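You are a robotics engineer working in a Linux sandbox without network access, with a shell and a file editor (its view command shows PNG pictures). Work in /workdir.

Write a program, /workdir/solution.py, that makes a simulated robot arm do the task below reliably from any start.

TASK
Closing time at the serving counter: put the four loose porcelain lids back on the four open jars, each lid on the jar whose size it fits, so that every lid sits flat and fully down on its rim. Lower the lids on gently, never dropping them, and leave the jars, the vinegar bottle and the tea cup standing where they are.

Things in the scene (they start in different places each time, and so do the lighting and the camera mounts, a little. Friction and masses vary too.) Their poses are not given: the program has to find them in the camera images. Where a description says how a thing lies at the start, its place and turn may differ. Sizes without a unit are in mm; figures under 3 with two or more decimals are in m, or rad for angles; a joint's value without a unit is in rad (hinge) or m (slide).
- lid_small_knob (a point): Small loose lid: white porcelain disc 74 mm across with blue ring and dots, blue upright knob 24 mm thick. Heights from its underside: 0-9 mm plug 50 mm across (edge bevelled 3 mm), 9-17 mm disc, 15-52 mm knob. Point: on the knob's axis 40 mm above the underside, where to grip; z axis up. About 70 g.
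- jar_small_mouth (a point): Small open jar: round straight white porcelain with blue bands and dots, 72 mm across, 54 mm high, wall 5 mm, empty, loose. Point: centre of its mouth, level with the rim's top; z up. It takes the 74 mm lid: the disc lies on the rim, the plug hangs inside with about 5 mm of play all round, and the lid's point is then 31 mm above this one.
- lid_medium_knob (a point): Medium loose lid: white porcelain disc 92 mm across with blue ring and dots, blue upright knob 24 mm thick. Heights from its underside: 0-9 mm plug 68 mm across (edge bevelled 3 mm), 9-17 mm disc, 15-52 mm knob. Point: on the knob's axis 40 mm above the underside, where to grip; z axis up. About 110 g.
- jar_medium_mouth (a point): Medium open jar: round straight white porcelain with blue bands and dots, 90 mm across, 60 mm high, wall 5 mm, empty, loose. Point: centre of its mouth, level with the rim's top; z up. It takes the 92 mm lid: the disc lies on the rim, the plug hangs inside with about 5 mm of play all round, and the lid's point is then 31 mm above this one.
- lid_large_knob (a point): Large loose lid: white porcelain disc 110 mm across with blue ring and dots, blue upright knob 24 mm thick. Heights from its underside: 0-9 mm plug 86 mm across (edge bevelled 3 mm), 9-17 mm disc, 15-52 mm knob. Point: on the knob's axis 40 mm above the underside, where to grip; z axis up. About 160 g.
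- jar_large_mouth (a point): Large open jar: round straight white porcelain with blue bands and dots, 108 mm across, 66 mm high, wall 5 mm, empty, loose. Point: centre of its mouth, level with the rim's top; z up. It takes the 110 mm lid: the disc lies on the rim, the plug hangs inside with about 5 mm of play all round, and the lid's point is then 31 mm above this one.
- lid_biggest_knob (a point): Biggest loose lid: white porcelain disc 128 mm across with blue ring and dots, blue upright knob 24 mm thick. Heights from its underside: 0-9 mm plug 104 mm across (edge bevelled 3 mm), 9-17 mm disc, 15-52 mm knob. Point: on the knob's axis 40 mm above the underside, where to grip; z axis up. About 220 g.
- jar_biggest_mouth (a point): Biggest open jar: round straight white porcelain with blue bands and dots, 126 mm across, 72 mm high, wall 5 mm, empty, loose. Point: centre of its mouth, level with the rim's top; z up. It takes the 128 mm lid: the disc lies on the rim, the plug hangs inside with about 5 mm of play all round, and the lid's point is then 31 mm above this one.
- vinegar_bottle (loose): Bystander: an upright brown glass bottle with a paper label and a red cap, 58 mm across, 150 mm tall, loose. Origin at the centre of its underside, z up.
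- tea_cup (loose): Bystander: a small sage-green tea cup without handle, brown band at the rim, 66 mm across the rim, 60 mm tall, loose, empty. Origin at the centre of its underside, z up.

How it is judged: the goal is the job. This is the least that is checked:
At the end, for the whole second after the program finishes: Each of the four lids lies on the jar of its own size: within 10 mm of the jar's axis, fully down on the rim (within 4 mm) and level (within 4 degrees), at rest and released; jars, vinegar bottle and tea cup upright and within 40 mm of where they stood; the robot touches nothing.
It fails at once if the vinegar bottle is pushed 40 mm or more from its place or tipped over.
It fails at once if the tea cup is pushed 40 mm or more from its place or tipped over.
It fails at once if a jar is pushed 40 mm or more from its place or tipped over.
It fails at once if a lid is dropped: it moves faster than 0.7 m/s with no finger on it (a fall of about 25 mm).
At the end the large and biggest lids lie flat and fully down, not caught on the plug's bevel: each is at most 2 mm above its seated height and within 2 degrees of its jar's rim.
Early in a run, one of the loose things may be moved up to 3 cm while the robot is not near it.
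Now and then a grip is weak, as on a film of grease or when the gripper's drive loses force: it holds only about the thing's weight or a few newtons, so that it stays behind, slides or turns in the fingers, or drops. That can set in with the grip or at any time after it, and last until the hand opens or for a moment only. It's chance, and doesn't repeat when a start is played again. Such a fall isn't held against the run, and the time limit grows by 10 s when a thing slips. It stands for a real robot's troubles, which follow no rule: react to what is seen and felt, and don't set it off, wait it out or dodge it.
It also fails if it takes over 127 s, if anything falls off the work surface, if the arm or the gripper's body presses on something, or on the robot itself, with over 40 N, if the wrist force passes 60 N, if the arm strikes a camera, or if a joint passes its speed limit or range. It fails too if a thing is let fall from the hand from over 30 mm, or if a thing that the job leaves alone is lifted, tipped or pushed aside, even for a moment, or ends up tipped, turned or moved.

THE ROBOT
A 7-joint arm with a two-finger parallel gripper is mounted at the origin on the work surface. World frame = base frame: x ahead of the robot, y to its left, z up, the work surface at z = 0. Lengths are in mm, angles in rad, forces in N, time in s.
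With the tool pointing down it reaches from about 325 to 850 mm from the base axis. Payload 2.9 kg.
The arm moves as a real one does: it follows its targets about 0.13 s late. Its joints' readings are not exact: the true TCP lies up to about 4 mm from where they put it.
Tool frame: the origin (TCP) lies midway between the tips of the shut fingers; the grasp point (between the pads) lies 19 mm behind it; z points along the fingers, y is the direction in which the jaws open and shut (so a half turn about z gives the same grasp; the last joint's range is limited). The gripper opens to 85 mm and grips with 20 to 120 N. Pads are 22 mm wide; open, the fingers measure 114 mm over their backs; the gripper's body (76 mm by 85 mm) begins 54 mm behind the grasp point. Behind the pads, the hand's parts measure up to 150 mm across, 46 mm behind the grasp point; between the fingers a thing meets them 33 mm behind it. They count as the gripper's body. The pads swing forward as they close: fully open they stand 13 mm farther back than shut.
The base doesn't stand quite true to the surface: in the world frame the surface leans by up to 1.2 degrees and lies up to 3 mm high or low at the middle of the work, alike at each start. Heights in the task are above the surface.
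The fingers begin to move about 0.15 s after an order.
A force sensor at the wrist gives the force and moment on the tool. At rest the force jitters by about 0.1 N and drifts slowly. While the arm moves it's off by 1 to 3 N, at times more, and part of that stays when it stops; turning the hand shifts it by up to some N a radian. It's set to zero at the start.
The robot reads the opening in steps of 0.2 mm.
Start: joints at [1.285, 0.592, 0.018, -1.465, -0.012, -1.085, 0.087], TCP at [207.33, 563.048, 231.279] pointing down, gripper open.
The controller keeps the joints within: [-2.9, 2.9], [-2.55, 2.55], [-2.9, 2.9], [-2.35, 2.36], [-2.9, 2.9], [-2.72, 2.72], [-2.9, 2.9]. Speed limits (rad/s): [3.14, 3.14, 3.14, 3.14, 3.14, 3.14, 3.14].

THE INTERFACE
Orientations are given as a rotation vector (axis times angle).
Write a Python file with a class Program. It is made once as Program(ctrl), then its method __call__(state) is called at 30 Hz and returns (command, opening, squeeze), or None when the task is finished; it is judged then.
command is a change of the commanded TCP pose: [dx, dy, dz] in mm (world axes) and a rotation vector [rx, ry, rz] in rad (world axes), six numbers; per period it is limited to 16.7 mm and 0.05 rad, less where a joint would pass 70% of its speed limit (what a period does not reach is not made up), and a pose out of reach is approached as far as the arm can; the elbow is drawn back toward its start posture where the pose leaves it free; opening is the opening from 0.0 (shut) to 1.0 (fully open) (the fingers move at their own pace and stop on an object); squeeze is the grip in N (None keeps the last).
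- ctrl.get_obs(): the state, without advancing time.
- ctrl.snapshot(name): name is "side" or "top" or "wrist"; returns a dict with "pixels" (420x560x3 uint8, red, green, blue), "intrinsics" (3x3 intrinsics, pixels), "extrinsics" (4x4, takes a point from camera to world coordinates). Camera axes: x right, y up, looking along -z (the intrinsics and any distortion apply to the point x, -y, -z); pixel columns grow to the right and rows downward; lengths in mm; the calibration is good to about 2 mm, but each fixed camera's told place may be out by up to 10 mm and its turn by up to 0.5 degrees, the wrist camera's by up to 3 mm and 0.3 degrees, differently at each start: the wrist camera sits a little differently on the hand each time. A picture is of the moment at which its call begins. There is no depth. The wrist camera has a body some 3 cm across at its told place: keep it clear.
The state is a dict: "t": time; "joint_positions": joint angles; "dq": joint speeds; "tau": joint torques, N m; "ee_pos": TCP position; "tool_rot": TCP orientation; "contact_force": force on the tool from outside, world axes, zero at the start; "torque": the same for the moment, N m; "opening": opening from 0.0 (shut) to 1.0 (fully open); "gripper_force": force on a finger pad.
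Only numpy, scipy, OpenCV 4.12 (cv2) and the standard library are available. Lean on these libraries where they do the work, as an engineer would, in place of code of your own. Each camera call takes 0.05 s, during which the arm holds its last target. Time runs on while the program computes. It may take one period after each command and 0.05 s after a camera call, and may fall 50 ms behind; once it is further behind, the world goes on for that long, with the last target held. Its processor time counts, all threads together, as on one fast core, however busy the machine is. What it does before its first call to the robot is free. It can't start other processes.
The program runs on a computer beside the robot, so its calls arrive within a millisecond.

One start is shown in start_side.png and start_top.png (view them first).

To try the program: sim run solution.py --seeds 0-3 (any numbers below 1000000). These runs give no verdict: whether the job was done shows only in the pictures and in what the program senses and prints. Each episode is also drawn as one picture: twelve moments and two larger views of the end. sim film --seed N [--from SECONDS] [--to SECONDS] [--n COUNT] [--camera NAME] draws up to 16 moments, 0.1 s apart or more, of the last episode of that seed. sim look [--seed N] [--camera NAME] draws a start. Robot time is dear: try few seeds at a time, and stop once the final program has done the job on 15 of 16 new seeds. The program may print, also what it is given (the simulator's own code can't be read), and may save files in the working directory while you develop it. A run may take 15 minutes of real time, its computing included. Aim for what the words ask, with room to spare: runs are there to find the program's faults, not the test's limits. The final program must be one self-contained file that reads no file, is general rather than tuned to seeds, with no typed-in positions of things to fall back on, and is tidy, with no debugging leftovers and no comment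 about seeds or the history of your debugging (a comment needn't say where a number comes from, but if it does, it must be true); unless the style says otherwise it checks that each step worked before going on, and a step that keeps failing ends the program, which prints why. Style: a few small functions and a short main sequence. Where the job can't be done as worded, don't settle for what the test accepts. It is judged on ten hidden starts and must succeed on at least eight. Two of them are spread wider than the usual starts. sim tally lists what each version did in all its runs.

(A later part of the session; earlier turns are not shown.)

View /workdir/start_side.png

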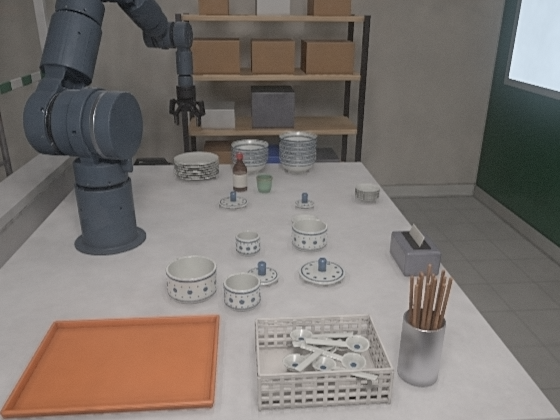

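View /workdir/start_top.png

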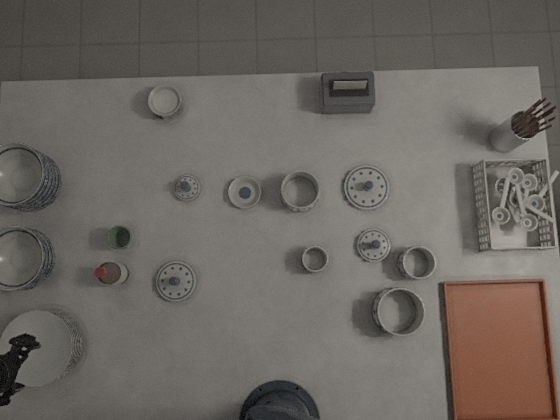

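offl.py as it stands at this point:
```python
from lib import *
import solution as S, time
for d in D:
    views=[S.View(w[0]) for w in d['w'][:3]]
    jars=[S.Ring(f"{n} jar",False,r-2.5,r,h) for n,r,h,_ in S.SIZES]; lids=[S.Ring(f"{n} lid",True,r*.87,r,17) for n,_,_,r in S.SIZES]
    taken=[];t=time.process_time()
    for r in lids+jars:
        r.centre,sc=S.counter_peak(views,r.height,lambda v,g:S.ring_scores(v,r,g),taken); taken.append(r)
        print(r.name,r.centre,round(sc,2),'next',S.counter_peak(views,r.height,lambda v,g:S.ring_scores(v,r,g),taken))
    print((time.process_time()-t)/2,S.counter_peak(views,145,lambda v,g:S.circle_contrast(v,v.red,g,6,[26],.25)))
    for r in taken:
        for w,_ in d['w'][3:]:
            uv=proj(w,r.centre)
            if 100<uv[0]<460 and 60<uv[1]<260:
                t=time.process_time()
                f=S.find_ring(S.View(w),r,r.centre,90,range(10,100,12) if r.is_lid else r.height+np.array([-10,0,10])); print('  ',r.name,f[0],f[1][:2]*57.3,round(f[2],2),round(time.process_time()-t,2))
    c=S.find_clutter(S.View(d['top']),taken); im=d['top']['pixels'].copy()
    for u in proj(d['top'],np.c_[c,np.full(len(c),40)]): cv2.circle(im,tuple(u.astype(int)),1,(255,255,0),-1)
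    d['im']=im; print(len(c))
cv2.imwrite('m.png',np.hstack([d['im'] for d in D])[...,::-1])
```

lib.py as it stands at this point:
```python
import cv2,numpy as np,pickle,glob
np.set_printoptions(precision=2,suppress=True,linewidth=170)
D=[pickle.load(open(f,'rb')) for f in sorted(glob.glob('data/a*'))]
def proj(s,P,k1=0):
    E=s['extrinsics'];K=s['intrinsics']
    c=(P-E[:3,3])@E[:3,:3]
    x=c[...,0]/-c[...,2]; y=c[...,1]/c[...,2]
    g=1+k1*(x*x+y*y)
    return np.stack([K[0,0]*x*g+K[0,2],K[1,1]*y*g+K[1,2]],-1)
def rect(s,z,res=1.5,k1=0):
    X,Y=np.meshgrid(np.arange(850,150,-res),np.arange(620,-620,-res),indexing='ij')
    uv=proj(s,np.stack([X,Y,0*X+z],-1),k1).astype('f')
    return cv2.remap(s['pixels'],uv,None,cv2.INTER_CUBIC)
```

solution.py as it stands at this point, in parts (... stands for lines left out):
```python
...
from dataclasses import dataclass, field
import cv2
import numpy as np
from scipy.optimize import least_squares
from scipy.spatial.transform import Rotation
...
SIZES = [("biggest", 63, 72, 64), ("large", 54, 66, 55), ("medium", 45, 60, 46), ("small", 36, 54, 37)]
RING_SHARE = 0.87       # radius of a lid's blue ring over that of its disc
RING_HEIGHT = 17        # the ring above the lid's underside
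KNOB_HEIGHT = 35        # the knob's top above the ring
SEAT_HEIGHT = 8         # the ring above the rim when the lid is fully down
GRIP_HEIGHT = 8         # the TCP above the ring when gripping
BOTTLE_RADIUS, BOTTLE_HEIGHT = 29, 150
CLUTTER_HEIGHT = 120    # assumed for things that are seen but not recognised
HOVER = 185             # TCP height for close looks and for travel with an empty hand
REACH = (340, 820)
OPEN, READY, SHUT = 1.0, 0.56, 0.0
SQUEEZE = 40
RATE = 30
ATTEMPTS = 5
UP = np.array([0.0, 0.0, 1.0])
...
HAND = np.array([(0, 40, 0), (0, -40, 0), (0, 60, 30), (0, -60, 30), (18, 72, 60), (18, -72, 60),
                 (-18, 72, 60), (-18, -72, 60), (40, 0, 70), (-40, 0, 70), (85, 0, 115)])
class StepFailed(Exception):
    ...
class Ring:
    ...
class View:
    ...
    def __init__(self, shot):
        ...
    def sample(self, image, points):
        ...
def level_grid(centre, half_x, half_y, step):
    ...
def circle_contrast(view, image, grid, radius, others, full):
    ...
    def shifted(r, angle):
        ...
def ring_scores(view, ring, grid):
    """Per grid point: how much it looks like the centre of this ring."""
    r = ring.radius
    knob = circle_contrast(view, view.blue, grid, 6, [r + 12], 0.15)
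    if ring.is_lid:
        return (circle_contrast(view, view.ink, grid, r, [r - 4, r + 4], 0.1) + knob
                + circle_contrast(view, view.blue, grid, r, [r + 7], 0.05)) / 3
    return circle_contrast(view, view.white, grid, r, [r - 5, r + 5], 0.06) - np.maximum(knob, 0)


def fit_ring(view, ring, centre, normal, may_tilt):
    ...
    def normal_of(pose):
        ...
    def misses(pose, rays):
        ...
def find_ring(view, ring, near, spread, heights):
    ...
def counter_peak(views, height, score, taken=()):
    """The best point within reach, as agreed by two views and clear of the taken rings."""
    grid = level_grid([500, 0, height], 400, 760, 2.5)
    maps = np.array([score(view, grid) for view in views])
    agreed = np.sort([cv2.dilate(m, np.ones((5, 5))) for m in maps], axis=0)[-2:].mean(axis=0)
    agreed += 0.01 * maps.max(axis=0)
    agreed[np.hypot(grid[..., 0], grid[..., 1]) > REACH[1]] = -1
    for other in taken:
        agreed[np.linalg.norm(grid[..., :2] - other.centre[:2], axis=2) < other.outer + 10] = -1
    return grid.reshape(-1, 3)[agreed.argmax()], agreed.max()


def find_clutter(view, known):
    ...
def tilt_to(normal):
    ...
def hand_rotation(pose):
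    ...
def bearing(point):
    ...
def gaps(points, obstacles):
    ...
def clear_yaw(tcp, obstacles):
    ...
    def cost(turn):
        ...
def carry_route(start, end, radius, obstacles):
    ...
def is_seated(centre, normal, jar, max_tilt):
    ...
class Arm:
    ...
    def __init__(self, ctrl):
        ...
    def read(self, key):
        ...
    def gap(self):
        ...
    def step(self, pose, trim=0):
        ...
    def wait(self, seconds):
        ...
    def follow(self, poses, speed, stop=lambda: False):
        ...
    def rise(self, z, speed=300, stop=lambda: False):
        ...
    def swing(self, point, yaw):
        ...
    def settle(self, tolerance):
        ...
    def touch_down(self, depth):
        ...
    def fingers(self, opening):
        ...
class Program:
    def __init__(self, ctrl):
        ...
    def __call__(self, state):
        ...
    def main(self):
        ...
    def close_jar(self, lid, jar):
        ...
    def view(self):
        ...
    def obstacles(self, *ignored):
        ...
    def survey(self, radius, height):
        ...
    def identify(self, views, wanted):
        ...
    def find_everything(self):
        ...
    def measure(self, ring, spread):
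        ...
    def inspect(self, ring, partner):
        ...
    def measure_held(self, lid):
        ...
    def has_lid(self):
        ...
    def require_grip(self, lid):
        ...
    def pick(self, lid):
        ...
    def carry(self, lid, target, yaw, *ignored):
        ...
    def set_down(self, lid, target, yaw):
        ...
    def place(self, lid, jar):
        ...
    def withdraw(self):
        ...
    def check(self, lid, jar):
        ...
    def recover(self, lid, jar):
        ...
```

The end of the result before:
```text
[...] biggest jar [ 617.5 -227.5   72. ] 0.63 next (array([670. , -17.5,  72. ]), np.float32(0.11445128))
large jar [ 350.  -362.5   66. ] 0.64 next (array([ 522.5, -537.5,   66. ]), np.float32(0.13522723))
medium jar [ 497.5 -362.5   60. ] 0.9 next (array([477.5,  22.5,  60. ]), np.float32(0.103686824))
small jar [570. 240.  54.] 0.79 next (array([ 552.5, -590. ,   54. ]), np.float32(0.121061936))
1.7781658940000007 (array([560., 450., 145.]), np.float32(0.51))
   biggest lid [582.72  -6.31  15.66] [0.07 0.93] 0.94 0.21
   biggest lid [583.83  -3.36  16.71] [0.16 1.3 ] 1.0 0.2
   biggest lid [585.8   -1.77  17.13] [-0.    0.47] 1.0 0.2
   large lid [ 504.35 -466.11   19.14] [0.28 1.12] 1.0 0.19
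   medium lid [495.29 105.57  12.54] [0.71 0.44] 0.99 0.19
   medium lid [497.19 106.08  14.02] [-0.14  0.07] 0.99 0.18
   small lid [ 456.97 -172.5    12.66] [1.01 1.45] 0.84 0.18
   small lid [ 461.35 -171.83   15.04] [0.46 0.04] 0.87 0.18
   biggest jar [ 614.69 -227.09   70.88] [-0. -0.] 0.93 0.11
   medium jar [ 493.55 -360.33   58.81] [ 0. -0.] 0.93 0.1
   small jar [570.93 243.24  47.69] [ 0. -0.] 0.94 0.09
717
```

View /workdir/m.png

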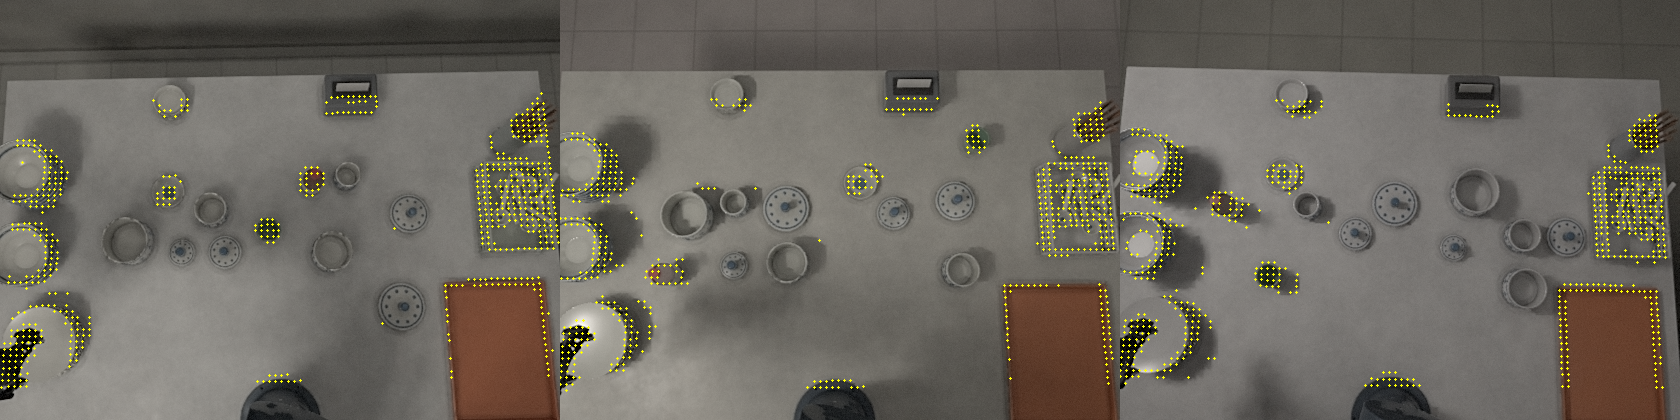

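```bash
cd /workdir; python3 - <<'E'
s=open('solution.py').read()
s=s.replace('''        return (circle_contrast(view, view.ink, grid, r, [r - 4, r + 4], 0.1) + knob
                + circle_contrast(view, view.blue, grid, r, [r + 7], 0.05)) / 3
''','''        return np.minimum(knob + 0.3, circle_contrast(view, view.ink, grid, r, [r - 4, r + 4], 0.1) / 2
                          + circle_contrast(view, view.blue, grid, r, [r + 7], 0.05) / 2)
''')
s=s.replace('''    agreed = np.sort([cv2.dilate(m, np.ones((5, 5))) for m in maps], axis=0)[-2:].mean(axis=0)
    agreed += 0.01 * maps.max(axis=0)
''','''    second = np.sort([cv2.dilate(m, np.ones((7, 7))) for m in maps], axis=0)[-2]
    agreed = 0.7 * maps.max(axis=0) + 0.3 * second
''').replace("as agreed by two views and clear","judged by its two best views and clear")
open('solution.py','w').write(s)
E
python3 offl.py | grep -v '^  '; cat solution.py hooks.py > dev.py; time sim run dev.py --seeds 0
```

```text
biggest lid [ 297.5 -342.5   17. ] 0.88 next (array([ 555. , -372.5,   17. ]), np.float32(0.2134362))
large lid [ 552.5 -380.    17. ] 0.96 next (array([457.5, 150. ,  17. ]), np.float32(0.23416258))
medium lid [457.5 150.   17. ] 0.76 next (array([ 317.5, -420. ,   17. ]), np.float32(0.17419684))
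small lid [457.5 270.   17. ] 0.29 next (array([ 662.5, -195. ,   17. ]), np.float32(0.20646667))
biggest jar [487.5 415.   72. ] 0.41 next (array([ 455. , -152.5,   72. ]), np.float32(0.14397578))
large jar [ 447.5 -152.5   66. ] 0.52 next (array([ 517.5, -605. ,   66. ]), np.float32(0.10887393))
medium jar [572.5 187.5  60. ] 0.65 next (array([250. , 547.5,  60. ]), np.float32(0.11185263))
small jar [ 665.  -202.5   54. ] 0.7 next (array([285. , 562.5,  54. ]), np.float32(0.11995487))
1.8486969505 (array([ 635. , -102.5,  145. ]), np.float32(0.81389254))
636
biggest lid [570. 130.  17.] 1.0 next (array([ 592.5, -332.5,   17. ]), np.float32(0.27965364))
large lid [ 587.5 -342.5   17. ] 1.0 next (array([ 567.5, -152.5,   17. ]), np.float32(0.26481497))
medium lid [ 562.5 -155.    17. ] 0.89 next (array([ 402.5, -335. ,   17. ]), np.float32(0.27414882))
small lid [410. 270.  17.] 0.59 next (array([580., 260.,  17.]), np.float32(0.24858776))
biggest jar [545.  402.5  72. ] 0.52 next (array([410., 125.,  72.]), np.float32(0.15070169))
large jar [415.  122.5  66. ] 0.78 next (array([ 387.5, -337.5,   66. ]), np.float32(0.1184964))
medium jar [ 397.5 -342.5   60. ] 0.84 next (array([ 632.5, -172.5,   60. ]), np.float32(0.09707241))
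small jar [580. 270.  54.] 0.99 next (array([ 332.5, -540. ,   54. ]), np.float32(0.10497417))
1.6977146725000005 (array([387.5, 435. , 145. ]), np.float32(0.7))
610
biggest lid [585.  -5.  17.] 1.0 next (array([ 335., -395.,   17.]), np.float32(0.20632148))
large lid [ 505.  -467.5   17. ] 0.74 next (array([500., 110.,  17.]), np.float32(0.32281643))
medium lid [497.5 105.   17. ] 0.78 next (array([ 500. , -352.5,   17. ]), np.float32(0.27218202))
small lid [ 462.5 -172.5   17. ] 0.66 next (array([570., 230.,  17.]), np.float32(0.21542111))
biggest jar [ 617.5 -227.5   72. ] 0.71 next (array([515. , -47.5,  72. ]), np.float32(0.13711023))
large jar [ 350.  -362.5   66. ] 0.68 next (array([ 522.5, -537.5,   66. ]), np.float32(0.185606))
medium jar [ 497.5 -362.5   60. ] 0.91 next (array([472.5,  27.5,  60. ]), np.float32(0.11287667))
small jar [570. 240.  54.] 0.79 next (array([ 552.5, -590. ,   54. ]), np.float32(0.16616344))
1.8844654204999998 (array([560., 450., 145.]), np.float32(0.7))
717
seed 0: ran (68.83 s, 1.8 s of it while the program computed)
  peaks (forces smoothed over 0.04 s; joint_speed as a share of its limit): {'wrist_N': 30.3, 'joint_speed': 0.31}
  printed:
       peak [572.5 132.5  17. ] 0.99
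       peak [ 587.5 -340.    17. ] 1.0
       peak [ 567.5 -155.    17. ] 0.88
       peak [415. 275.  17.] 0.52
       peak [545.  397.5  72. ] 0.77
       peak [415.  122.5  66. ] 0.59
       peak [ 395.  -342.5   60. ] 0.86
       peak [580. 270.  54.] 0.97
       peak [380. 440. 145.] 0.99
      12.2 see biggest jar [546.5  397.76  67.87] tilt [-0.  0.] 0.86
      13.7 see biggest lid [571.4  130.9   15.84] tilt [0.41 0.35] 1.0
      19.2 held [0.33 0.98 9.97] [ 1.52 -0.1 ] world [545.03 397.58 111.2 ] gap 22.6 F [ 2.21 -0.8  -1.61]
      22.3 held [0.25 1.11 9.9 ] [1.79 0.17] world [549.19 397.2   75.41] gap 22.8 F [-0.83 -2.95 14.28]
      24.0 see biggest lid [549.55 397.86  76.36] tilt [0.8  0.22] 1.0
      CHECK [3.05 0.1  8.5 ]
      25.5 see large jar [417.07 122.89  63.86] tilt [0. 0.] 0.81
      27.8 see large lid [ 588.26 -342.6    18.01] tilt [0.01 1.21] 1.0
      34.3 held [0.01 0.9  7.41] [ 1.11 -0.42] world [417.9  123.49 106.32] gap 22.8 F [ 3.2  -1.3  -1.12]
      36.3 held [-0.26  0.99  7.61] [ 1.98 -0.16] world [417.17 122.68  71.1 ] gap 22.8 F [-0.48 -0.96 14.35]
      38.0 see large lid [418.14 123.26  72.2 ] tilt [0.49 0.39] 1.0
      CHECK [1.06 0.37 8.34]
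      40.3 see medium jar [ 393.69 -341.79   61.82] tilt [ 0. -0.] 0.97
      42.1 see medium lid [ 564.3  -156.88   16.68] tilt [-0.21  0.37] 1.0
      48.0 held [0.78 1.03 8.74] [1.02 0.07] world [ 392.71 -343.95  162.42] gap 22.8 F [ 2.45 -5.43 -0.21]
      50.5 held [0.89 1.04 8.82] [ 0.58 -0.59] world [ 394.32 -342.38   69.27] gap 22.8 F [ 1.09  0.93 24.9 ]
      52.2 see medium lid [ 394.95 -342.46   69.55] tilt [0.34 1.35] 1.0
      CHECK [ 1.26 -0.68  7.73]
      55.8 see small jar [584.33 268.95  48.02] tilt [0. 0.] 0.94
      57.2 see small lid [413.34 271.44  10.93] tilt [1.88 0.65] 0.99
      63.2 held [-2.37  0.77  5.82] [-1.3   0.45] world [585.41 266.9  166.  ] gap 22.8 F [-1.57  0.38 -0.34]
      65.7 held [-2.3   0.73  6.17] [-2.03  0.73] world [585.08 269.42  56.75] gap 22.8 F [-2.43 -0.14  5.93]
      67.5 see small lid [585.29 268.88  56.39] tilt [1.33 1.25] 1.0
      CHECK [ 0.96 -0.07  8.37]
    All four lids are on their jars.
    saved 361535
seed 0 drawn, picture: /workdir/pics/film_5_0.png
1 run

real	1m53.051s
user	0m0.042s
sys	0m0.020s
```

View /workdir/pics/film_5_0.png

```bash
cd /workdir; cat > show.py <<'E'
from lib import *
import sys
d=pickle.load(open(f'data/r{sys.argv[1]}.pkl','rb'))
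t0,t1=(float(sys.argv[2]),float(sys.argv[3])) if len(sys.argv)>2 else (0,999)
im=[]
for n,s,st in d['shots']:
    if t0<=st['t']<=t1:
        p=s['pixels'].copy(); cv2.putText(p,f"{st['t']:.1f}",(5,25),0,.9,(255,255,0),2); im.append(p)
im=im[:16]
while len(im)%4: im.append(0*im[0])
cv2.imwrite('m.png',np.vstack([np.hstack(im[i:i+4]) for i in range(0,len(im),4)])[...,::-1])
E
cat > tr.py <<'E'
from lib import *
import sys
d=pickle.load(open(f'data/r{sys.argv[1]}.pkl','rb'))
for st,p,o in d['log'][::int(sys.argv[4])]:
    if float(sys.argv[2])<=st['t']<=float(sys.argv[3]): print(f"{st['t']:.2f}",p[:3],'err',st['ee_pos']-p[:3],'F',st['contact_force'],f"{st['opening']*85:.1f} {st['gripper_force']:.0f}")
E
python3 show.py 361535 18 70; python3 tr.py 361535 13.5 24 3;  python3 tr.py 361535 49.3 51.2 1
```

View /workdir/m.png

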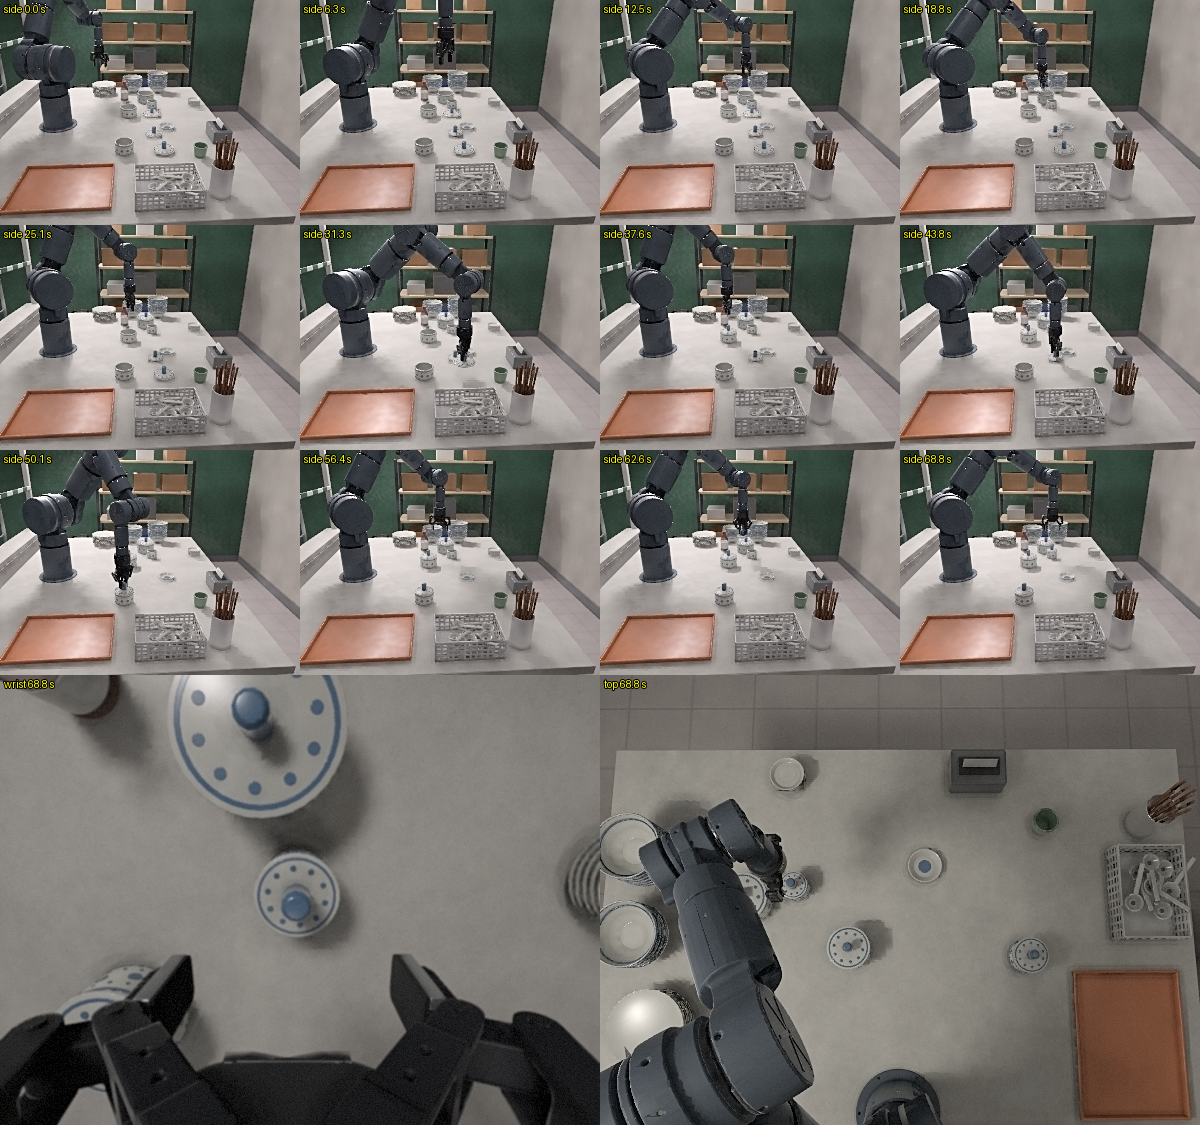

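```text
13.52 [572.5 132.5 185. ] err [3.13 5.2  8.4 ] F [ 2.11 -1.36  0.62] 85.1 0
13.62 [572.5 132.5 185. ] err [2.96 4.93 8.26] F [ 2.39 -1.72 -0.05] 85.1 0
13.77 [572.48 132.47 182.65] err [ 2.95  3.4  10.88] F [ 2.8  -2.01  0.41] 85.1 0
13.87 [572.37 132.3  170.81] err [ 4.4   3.37 22.66] F [ 2.35 -1.58  0.85] 83.6 0
13.97 [572.18 132.03 151.05] err [ 7.51  2.98 37.97] F [ 2.28 -2.02  3.73] 70.6 0
14.07 [571.95 131.7  126.92] err [ 7.    3.15 43.35] F [ 2.75 -1.23  1.66] 56.2 0
14.17 [571.72 131.37 102.79] err [ 6.43  3.32 43.06] F [ 2.7  -1.47  1.69] 47.7 0
14.27 [571.54 131.1   83.02] err [ 5.69  3.15 37.5 ] F [ 2.5  -2.96 -0.29] 47.7 0
14.37 [571.43 130.94  71.19] err [ 4.77  2.89 27.51] F [ 2.44 -2.   -0.35] 47.7 0
14.47 [571.4  130.9   68.84] err [ 3.75  2.55 15.22] F [ 3.03 -2.12 -0.24] 47.7 0
14.57 [571.4  130.9   68.84] err [3.08 2.89 9.82] F [ 2.25 -2.36 -0.32] 47.7 0
14.67 [571.4  130.9   68.84] err [ 3.63  3.65 10.29] F [ 2.76 -2.05  0.56] 47.7 0
14.77 [571.4  130.9   68.84] err [ 3.76  4.13 10.05] F [ 2.35 -1.76  0.39] 47.7 0
14.87 [571.4  130.9   68.84] err [3.79 3.78 8.34] F [ 2.58 -2.3   0.3 ] 47.7 0
14.97 [571.4  130.9   68.84] err [1.19 2.36 4.3 ] F [ 2.22 -1.96  0.56] 47.7 0
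15.07 [571.4  130.9   68.84] err [-0.21  1.34  1.49] F [ 2.3  -2.03  0.55] 47.7 0
15.17 [571.4  130.9   68.13] err [-0.43  0.81  1.12] F [ 2.07 -2.02  0.55] 47.7 0
15.27 [571.4  130.9   64.54] err [-0.12  0.66  4.17] F [ 2.4  -2.21  0.85] 47.7 0
15.37 [571.4  130.9   58.39] err [0.57 0.93 7.86] F [ 2.66 -2.35  0.6 ] 47.7 0
15.47 [571.4  130.9   50.55] err [0.78 1.08 9.98] F [ 2.64 -1.82  0.76] 47.7 0
15.57 [571.4  130.9   42.12] err [-0.44  0.75  9.85] F [ 3.09 -2.43  0.51] 47.7 0
15.67 [571.4  130.9   34.28] err [-0.76  0.64  8.81] F [ 3.53 -1.92 -0.07] 47.7 0
15.77 [571.4  130.9   28.13] err [-0.93  0.59  6.76] F [ 2.83 -1.97  0.1 ] 47.7 0
15.87 [571.4  130.9   24.54] err [-1.03  0.55  3.91] F [ 2.72 -1.49  0.04] 47.7 0
15.97 [571.4  130.9   23.84] err [-1.04  0.53  0.74] F [ 2.83 -1.51 -0.07] 47.7 0
16.07 [571.4  130.9   23.84] err [-1.03  0.49 -0.22] F [ 2.78 -1.91  0.26] 47.7 0
16.17 [571.4  130.9   23.84] err [-0.83  0.47  0.09] F [ 2.73 -1.82  0.59] 47.7 0
16.27 [571.4  130.9   23.84] err [-1.09  0.44  0.03] F [ 2.63 -2.01  0.63] 47.7 0
16.37 [571.4  130.9   23.84] err [-1.2   0.41  0.12] F [ 2.4  -2.09  0.47] 36.8 0
16.47 [571.4  130.9   23.84] err [-1.29  0.35  0.29] F [ 0.02 -0.6  10.32] 22.8 41
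16.57 [571.4  130.9   23.84] err [-1.18  0.41  0.36] F [ 3.36 -1.64  1.61] 22.8 40
16.77 [571.4  130.9   24.18] err [-1.44  0.29  0.06] F [ 3.18 -1.53  0.92] 22.8 40
16.88 [571.4  130.9   29.22] err [-1.44  0.32 -5.05] F [ 3.17 -0.91  4.83] 22.8 40
16.98 [571.4  130.9   39.67] err [ -1.53   0.27 -15.48] F [ 3.89 -1.49  1.96] 22.8 40
17.07 [571.4  130.9   54.18] err [ -5.84  -0.66 -25.69] F [ 1.92 -2.58 -3.46] 22.6 39
17.18 [571.4  130.9   70.85] err [ -3.95  -0.44 -25.55] F [ 2.47 -1.86 -2.16] 22.6 39
17.27 [571.4  130.9   87.52] err [ -0.41   0.35 -20.85] F [ 3.51 -2.33 -1.06] 22.6 39
17.38 [571.4  130.9  102.03] err [  0.86   0.76 -16.48] F [ 2.58 -2.33 -2.19] 22.6 39
17.48 [571.4  130.9  112.48] err [  0.76   0.77 -11.64] F [ 3.17 -1.67 -2.2 ] 22.6 39
17.57 [571.4  130.9  117.52] err [ 0.63  0.82 -5.53] F [ 2.38 -1.41 -2.04] 22.6 39
17.68 [570.24 132.02 117.87] err [ 1.76 -0.27 -0.09] F [ 2.24 -1.77 -1.24] 22.6 39
17.77 [564.21 137.8  117.87] err [ 6.87 -5.63  0.42] F [ 2.25 -2.45 -2.34] 22.6 39
17.88 [553.68 148.62 117.87] err [ 14.61 -10.78   1.3 ] F [ 5.49 -1.78 -1.79] 22.6 39
17.98 [539.93 164.6  117.87] err [ 14.3  -17.76   0.26] F [ 1.54 -2.58 -1.7 ] 22.6 39
18.07 [524.94 185.87 117.87] err [ 16.07 -23.51   0.6 ] F [ 2.82 -1.71 -1.72] 22.6 39
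18.18 [511.2  212.17 117.87] err [ 15.4  -29.45   1.42] F [ 2.11 -3.24 -2.62] 22.6 39
18.27 [501.67 242.6  117.87] err [ 11.05 -34.35   2.  ] F [ 2.43 -2.57 -1.72] 22.6 39
18.38 [498.64 275.09 117.87] err [  2.28 -39.01   2.09] F [ 3.01 -0.55 -1.  ] 22.6 39
18.48 [502.37 306.76 117.87] err [ -4.11 -39.89   5.81] F [ 3.03 -1.64 -1.93] 22.6 39
18.57 [511.01 335.15 117.87] err [ -9.83 -34.93   7.89] F [ 1.15 -0.53 -0.97] 22.6 39
18.68 [521.81 358.82 117.87] err [-13.63 -29.22   7.23] F [ 2.63 -0.66 -1.52] 22.6 39
18.77 [532.36 377.08 117.87] err [-14.46 -23.11   5.98] F [ 2.65 -0.8  -1.04] 22.6 39
18.88 [540.71 389.65 117.87] err [-12.45 -16.51   5.12] F [ 2.67  0.22 -2.08] 22.6 39
18.98 [545.56 396.45 117.87] err [-8.64 -9.8   4.44] F [ 2.2  -0.87 -2.28] 22.6 39
19.07 [546.5  397.76 117.87] err [-4.4  -2.84  3.93] F [ 2.18 -1.06 -2.28] 22.6 39
19.18 [546.5  397.76 117.87] err [-2.35  0.47  3.3 ] F [ 2.23 -0.6  -1.68] 22.6 39
19.32 [545.79 398.51 114.63] err [-1.47  0.83  5.45] F [ 2.04 -1.29 -2.  ] 22.6 39
19.43 [545.79 398.51 106.1 ] err [-1.63  0.57 11.96] F [ 2.45 -1.05 -1.03] 22.6 39
19.52 [545.79 398.51 101.84] err [-2.52 -0.31  8.63] F [ 1.61 -2.45 -1.87] 22.6 39
19.62 [545.79 398.51 101.84] err [-0.99  1.7   1.36] F [ 2.47 -0.65 -2.56] 22.6 39
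19.73 [545.79 398.51 101.84] err [-0.54  1.88 -0.03] F [ 1.9  -1.4  -1.74] 22.6 39
19.82 [545.79 398.51 101.84] err [0.29 2.68 0.49] F [ 2.23 -1.26 -1.51] 22.6 39
19.93 [545.79 398.51 101.84] err [-0.72  1.78 -0.6 ] F [ 2.16 -1.68 -1.48] 22.6 39
20.02 [545.79 398.51 101.84] err [-1.68  1.21 -1.46] F [ 2.2  -1.2  -1.76] 22.6 39
20.12 [545.79 398.51 101.84] err [-1.81  0.97 -1.6 ] F [ 2.29 -1.1  -1.54] 22.6 39
20.23 [545.79 398.51 101.84] err [-1.84  1.04 -1.59] F [ 2.16 -1.06 -1.66] 22.6 39
20.32 [545.79 398.51 101.84] err [-1.25  0.25 -1.59] F [ 2.49 -1.15 -1.83] 22.6 39
20.43 [545.79 398.51 101.84] err [-0.46 -0.85 -1.59] F [ 2.57 -1.62 -1.92] 22.6 39
20.52 [545.79 398.51 101.84] err [-0.19 -1.18 -1.58] F [ 2.7  -1.6  -1.84] 22.6 39
20.62 [545.79 398.51 101.84] err [-0.02 -1.56 -1.54] F [ 2.73 -1.4  -2.2 ] 22.6 39
20.73 [545.79 398.51 101.84] err [ 0.73 -2.11 -0.46] F [ 2.53 -1.38 -2.29] 22.6 39
20.82 [545.79 398.51 101.84] err [ 1.35 -1.4   1.06] F [ 2.12 -1.2  -1.82] 22.6 39
20.93 [545.79 398.51 100.64] err [ 1.86 -1.48  3.63] F [ 1.84 -1.61 -2.06] 22.6 39
21.02 [545.79 398.51  98.84] err [ 1.95 -1.12  5.45] F [ 2.03 -1.06 -2.  ] 22.6 39
21.12 [545.79 398.51  97.04] err [ 2.13 -1.21  7.38] F [ 2.21 -0.94 -1.78] 22.6 39
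21.23 [545.79 398.51  95.24] err [ 2.5  -2.03  9.25] F [ 2.64 -1.4  -1.53] 22.6 39
21.32 [545.79 398.51  93.44] err [ 2.68 -2.26 11.12] F [ 2.2  -1.18 -1.43] 22.6 39
21.43 [545.79 398.51  91.64] err [ 3.77 -1.17 10.68] F [ 3.07 -0.34 -1.63] 22.6 39
21.52 [545.79 398.51  89.84] err [ 3.74 -1.14  8.34] F [ 1.95 -0.81 -2.06] 22.6 39
21.62 [545.79 398.51  88.04] err [ 3.86 -1.05  6.87] F [ 2.5  -1.34 -2.14] 22.6 39
21.73 [545.79 398.51  86.24] err [ 4.17 -0.68  6.54] F [ 2.34 -1.15 -1.69] 22.6 39
21.82 [545.79 398.51  84.44] err [ 4.48 -0.23  6.67] F [ 2.85 -1.03 -1.72] 22.6 39
21.93 [545.79 398.51  82.64] err [ 4.03 -0.85  6.34] F [ 2.5  -1.07 -0.83] 22.6 39
22.02 [545.79 398.51  80.84] err [ 2.77 -1.28  5.53] F [ 2.04 -1.36 -1.7 ] 22.6 39
22.12 [545.79 398.51  81.14] err [ 2.53 -0.48  4.21] F [ 1.34 -2.86  8.06] 22.6 40
22.23 [545.79 398.51  81.14] err [ 2.54 -0.48  4.17] F [-0.1  -4.36 14.68] 22.8 41
22.38 [545.79 398.51  81.14] err [ 2.55 -0.5   4.17] F [-0.54 -2.56 13.65] 22.8 41
22.48 [545.79 398.51  81.14] err [ 2.63 -0.33  4.02] F [ 3.21 -0.99  1.3 ] 24.0 1
22.57 [545.79 398.51  81.14] err [ 1.71 -0.64  2.77] F [ 1.72 -1.44  0.04] 38.5 0
22.68 [545.79 398.51  81.14] err [ 2.34 -0.4   3.6 ] F [ 2.34 -1.62  0.48] 47.4 0
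22.77 [545.79 398.51  81.14] err [ 1.97 -0.5   3.1 ] F [ 2.35 -1.49 -0.16] 47.7 0
22.88 [545.79 398.51  83.45] err [ 2.19 -0.45  1.07] F [ 2.57 -0.62  0.38] 47.7 0
22.98 [545.79 398.51  95.  ] err [  2.09  -0.45 -10.62] F [ 2.26 -1.18  0.33] 47.7 0
23.07 [545.79 398.51 114.1 ] err [ -0.76  -2.11 -28.09] F [ 2.2  -1.3  -1.14] 47.7 0
23.18 [545.79 398.51 136.95] err [ -4.72  -6.57 -34.95] F [ 0.02 -1.51 -1.54] 47.7 0
23.27 [545.79 398.51 159.03] err [ -1.78  -5.48 -31.26] F [ 2.19 -1.31  0.26] 47.7 0
23.38 [545.79 398.51 175.98] err [ -0.5   -4.89 -23.62] F [ 2.77 -1.36  1.28] 47.7 0
23.48 [545.79 398.51 184.42] err [ -1.    -2.91 -13.24] F [ 2.28 -1.37  1.03] 47.7 0
23.57 [545.79 398.51 185.  ] err [-1.11 -1.03 -2.35] F [ 3.02 -1.81  1.16] 47.7 0
23.68 [545.79 398.51 185.  ] err [-1.08  0.66  0.64] F [ 1.52 -1.21  1.  ] 48.9 0
23.77 [545.79 398.51 185.  ] err [-0.7  -0.71  0.26] F [ 2.12 -1.44  0.24] 63.1 0
23.88 [545.79 398.51 185.  ] err [ 0.34 -0.92  1.01] F [ 2.41 -1.38  0.68] 76.7 0
23.98 [545.79 398.51 185.  ] err [ 0.7  -0.98  1.1 ] F [ 2.25 -1.44 -0.12] 84.9 0
49.32 [ 393.79 -340.5    92.75] err [-0.15  1.41 -0.37] F [ 2.45 -4.96 -0.1 ] 22.8 39
49.35 [ 393.79 -340.5    92.15] err [-0.19  1.11  0.09] F [ 2.39 -5.02 -0.31] 22.8 39
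49.38 [ 393.79 -340.5    91.55] err [-0.15  0.87  0.5 ] F [ 2.57 -5.38 -0.32] 22.8 39
49.42 [ 393.79 -340.5    90.95] err [-0.06  0.71  0.84] F [ 2.59 -5.47 -0.22] 22.8 39
49.45 [ 393.79 -340.5    90.35] err [0.02 0.62 1.13] F [ 2.61 -5.32 -0.32] 22.8 39
49.48 [ 393.79 -340.5    89.75] err [0.1  0.53 1.44] F [ 2.52 -5.35 -0.57] 22.8 39
49.52 [ 393.79 -340.5    89.15] err [0.21 0.4  1.8 ] F [ 2.19 -5.33 -0.5 ] 22.8 39
49.55 [ 393.79 -340.5    88.55] err [0.33 0.26 2.15] F [ 2.43 -5.32 -0.69] 22.8 39
49.58 [ 393.79 -340.5    87.95] err [0.46 0.13 2.49] F [ 2.34 -5.18 -0.48] 22.8 39
49.62 [ 393.79 -340.5    87.35] err [0.58 0.01 2.82] F [ 2.41 -5.16 -0.69] 22.8 39
49.65 [ 393.79 -340.5    86.75] err [ 0.73 -0.11  3.17] F [ 2.43 -5.13 -0.8 ] 22.8 39
49.68 [ 393.79 -340.5    86.15] err [ 0.87 -0.24  3.53] F [ 2.43 -5.29 -0.54] 22.8 39
49.72 [ 393.79 -340.5    85.55] err [ 1.04 -0.36  3.89] F [ 2.62 -5.37 -0.4 ] 22.8 39
49.75 [ 393.79 -340.5    84.95] err [ 1.21 -0.48  4.25] F [ 2.45 -5.59 -0.2 ] 22.8 39
49.78 [ 393.79 -340.5    84.35] err [ 1.35 -0.59  4.6 ] F [ 2.38 -5.34 -0.48] 22.8 39
49.82 [ 393.79 -340.5    83.75] err [ 1.52 -0.7   4.95] F [ 2.54 -5.36 -0.13] 22.8 39
49.85 [ 393.79 -340.5    83.15] err [ 1.63 -0.84  5.15] F [ 2.57 -5.5  -0.25] 22.8 39
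49.88 [ 393.79 -340.5    82.55] err [ 1.62 -0.87  5.04] F [ 2.62 -5.86  0.  ] 22.8 39
49.92 [ 393.79 -340.5    81.95] err [ 1.44 -0.74  4.67] F [ 2.44 -5.33 -0.67] 22.8 39
49.95 [ 393.79 -340.5    81.35] err [ 1.19 -0.56  4.22] F [ 2.16 -5.11 -0.28] 22.8 39
49.98 [ 393.79 -340.5    80.75] err [ 0.97 -0.4   3.81] F [ 2.32 -5.21 -0.36] 22.8 39
50.02 [ 393.79 -340.5    80.15] err [ 0.77 -0.28  3.43] F [ 2.91 -5.12 -0.35] 22.8 39
50.05 [ 393.79 -340.5    79.55] err [ 0.6  -0.18  3.07] F [ 2.95 -4.85 -0.8 ] 22.8 39
50.08 [ 393.79 -340.5    78.95] err [ 0.46 -0.1   2.78] F [ 3.08 -5.13 -0.62] 22.8 39
50.12 [ 393.79 -340.5    78.35] err [ 0.36 -0.05  2.59] F [ 2.9  -5.14 -0.64] 22.8 39
50.15 [ 393.79 -340.5    77.75] err [ 0.3  -0.05  2.47] F [ 2.58 -5.2  -0.46] 22.8 39
50.18 [ 393.79 -340.5    77.15] err [ 0.27 -0.05  2.4 ] F [ 2.54 -5.25 -0.78] 22.8 39
50.22 [ 393.79 -340.5    76.55] err [ 0.26 -0.05  2.36] F [ 2.23 -5.11 -0.76] 22.8 39
50.25 [ 393.79 -340.5    75.95] err [ 0.22 -0.04  2.36] F [ 2.2  -4.03  3.88] 22.8 40
50.28 [ 393.79 -340.5    77.45] err [ 0.25 -0.09  0.68] F [ 0.18 -1.06 13.77] 22.8 41
50.32 [ 393.79 -340.5    77.45] err [ 0.44 -0.39  0.65] F [ 1.9  -1.23 17.14] 22.8 41
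50.35 [ 393.79 -340.5    77.45] err [ 0.44 -0.41  0.64] F [ 1.37  0.1  20.86] 22.8 41
50.38 [ 393.79 -340.5    77.45] err [ 0.44 -0.41  0.64] F [ 1.33 -0.25 19.97] 22.8 41
50.42 [ 393.79 -340.5    77.45] err [ 0.44 -0.41  0.62] F [ 0.94  0.52 23.09] 22.8 42
50.50 [ 393.79 -340.5    77.45] err [ 0.44 -0.41  0.61] F [ 0.87  1.2  26.86] 22.8 42
50.53 [ 393.79 -340.5    77.45] err [ 0.43 -0.42  0.6 ] F [ 0.95  1.63 27.52] 22.8 42
50.57 [ 393.79 -340.5    77.45] err [ 0.43 -0.41  0.59] F [ 0.99  1.82 28.81] 22.8 42
50.60 [ 393.79 -340.5    77.45] err [ 0.43 -0.41  0.58] F [ 0.97  2.09 30.2 ] 22.8 42
50.63 [ 393.79 -340.5    77.45] err [ 0.55 -0.59  0.43] F [ 1.55 -5.11  3.96] 24.0 1
50.67 [ 393.79 -340.5    77.45] err [-0.05 -0.02 -0.66] F [ 2.21 -3.88  0.91] 28.6 0
50.70 [ 393.79 -340.5    77.45] err [-0.91  0.76 -1.68] F [ 1.86 -4.73 -0.23] 33.4 0
50.73 [ 393.79 -340.5    77.45] err [-1.13  0.99 -1.66] F [ 1.87 -4.84  0.14] 38.5 0
50.77 [ 393.79 -340.5    77.45] err [-0.73  0.65 -1.1 ] F [ 2.68 -5.36  1.18] 43.3 0
50.80 [ 393.79 -340.5    77.45] err [-0.49  0.39 -1.  ] F [ 2.44 -5.52  1.23] 47.0 0
50.83 [ 393.79 -340.5    77.45] err [-0.47  0.27 -1.47] F [ 2.06 -5.23  0.46] 47.4 0
50.87 [ 393.79 -340.5    77.45] err [-0.49  0.23 -1.81] F [ 2.06 -4.98 -0.08] 47.7 0
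50.90 [ 393.79 -340.5    77.45] err [-0.31  0.1  -1.7 ] F [ 1.87 -5.2   0.12] 47.7 0
50.93 [ 393.79 -340.5    77.45] err [-0.   -0.12 -1.44] F [ 2.27 -5.34  0.65] 47.7 0
50.97 [ 393.79 -340.5    77.45] err [ 0.11 -0.16 -1.44] F [ 2.52 -5.47  0.76] 47.7 0
51.00 [ 393.79 -340.5    78.05] err [-0.09 -0.01 -2.33] F [ 2.94 -5.54  0.35] 47.7 0
51.03 [ 393.79 -340.5    79.84] err [-0.64  0.38 -4.45] F [ 2.23 -5.35  0.37] 47.7 0
51.07 [ 393.79 -340.5    82.78] err [-1.11  0.66 -7.56] F [ 1.74 -5.11  0.29] 47.7 0
51.10 [ 393.79 -340.5    86.8 ] err [ -1.19   0.62 -11.53] F [ 1.93 -5.41 -0.29] 47.7 0
51.13 [ 393.79 -340.5    91.81] err [ -0.97   0.35 -16.  ] F [ 1.98 -5.42 -0.82] 47.7 0
51.17 [ 393.79 -340.5    97.7 ] err [ -0.5   -0.13 -20.35] F [ 2.69 -5.5  -1.17] 47.7 0
51.20 [ 393.79 -340.5   104.34] err [ -0.49  -0.16 -24.07] F [ 4.06 -6.2  -0.63] 47.7 0
```

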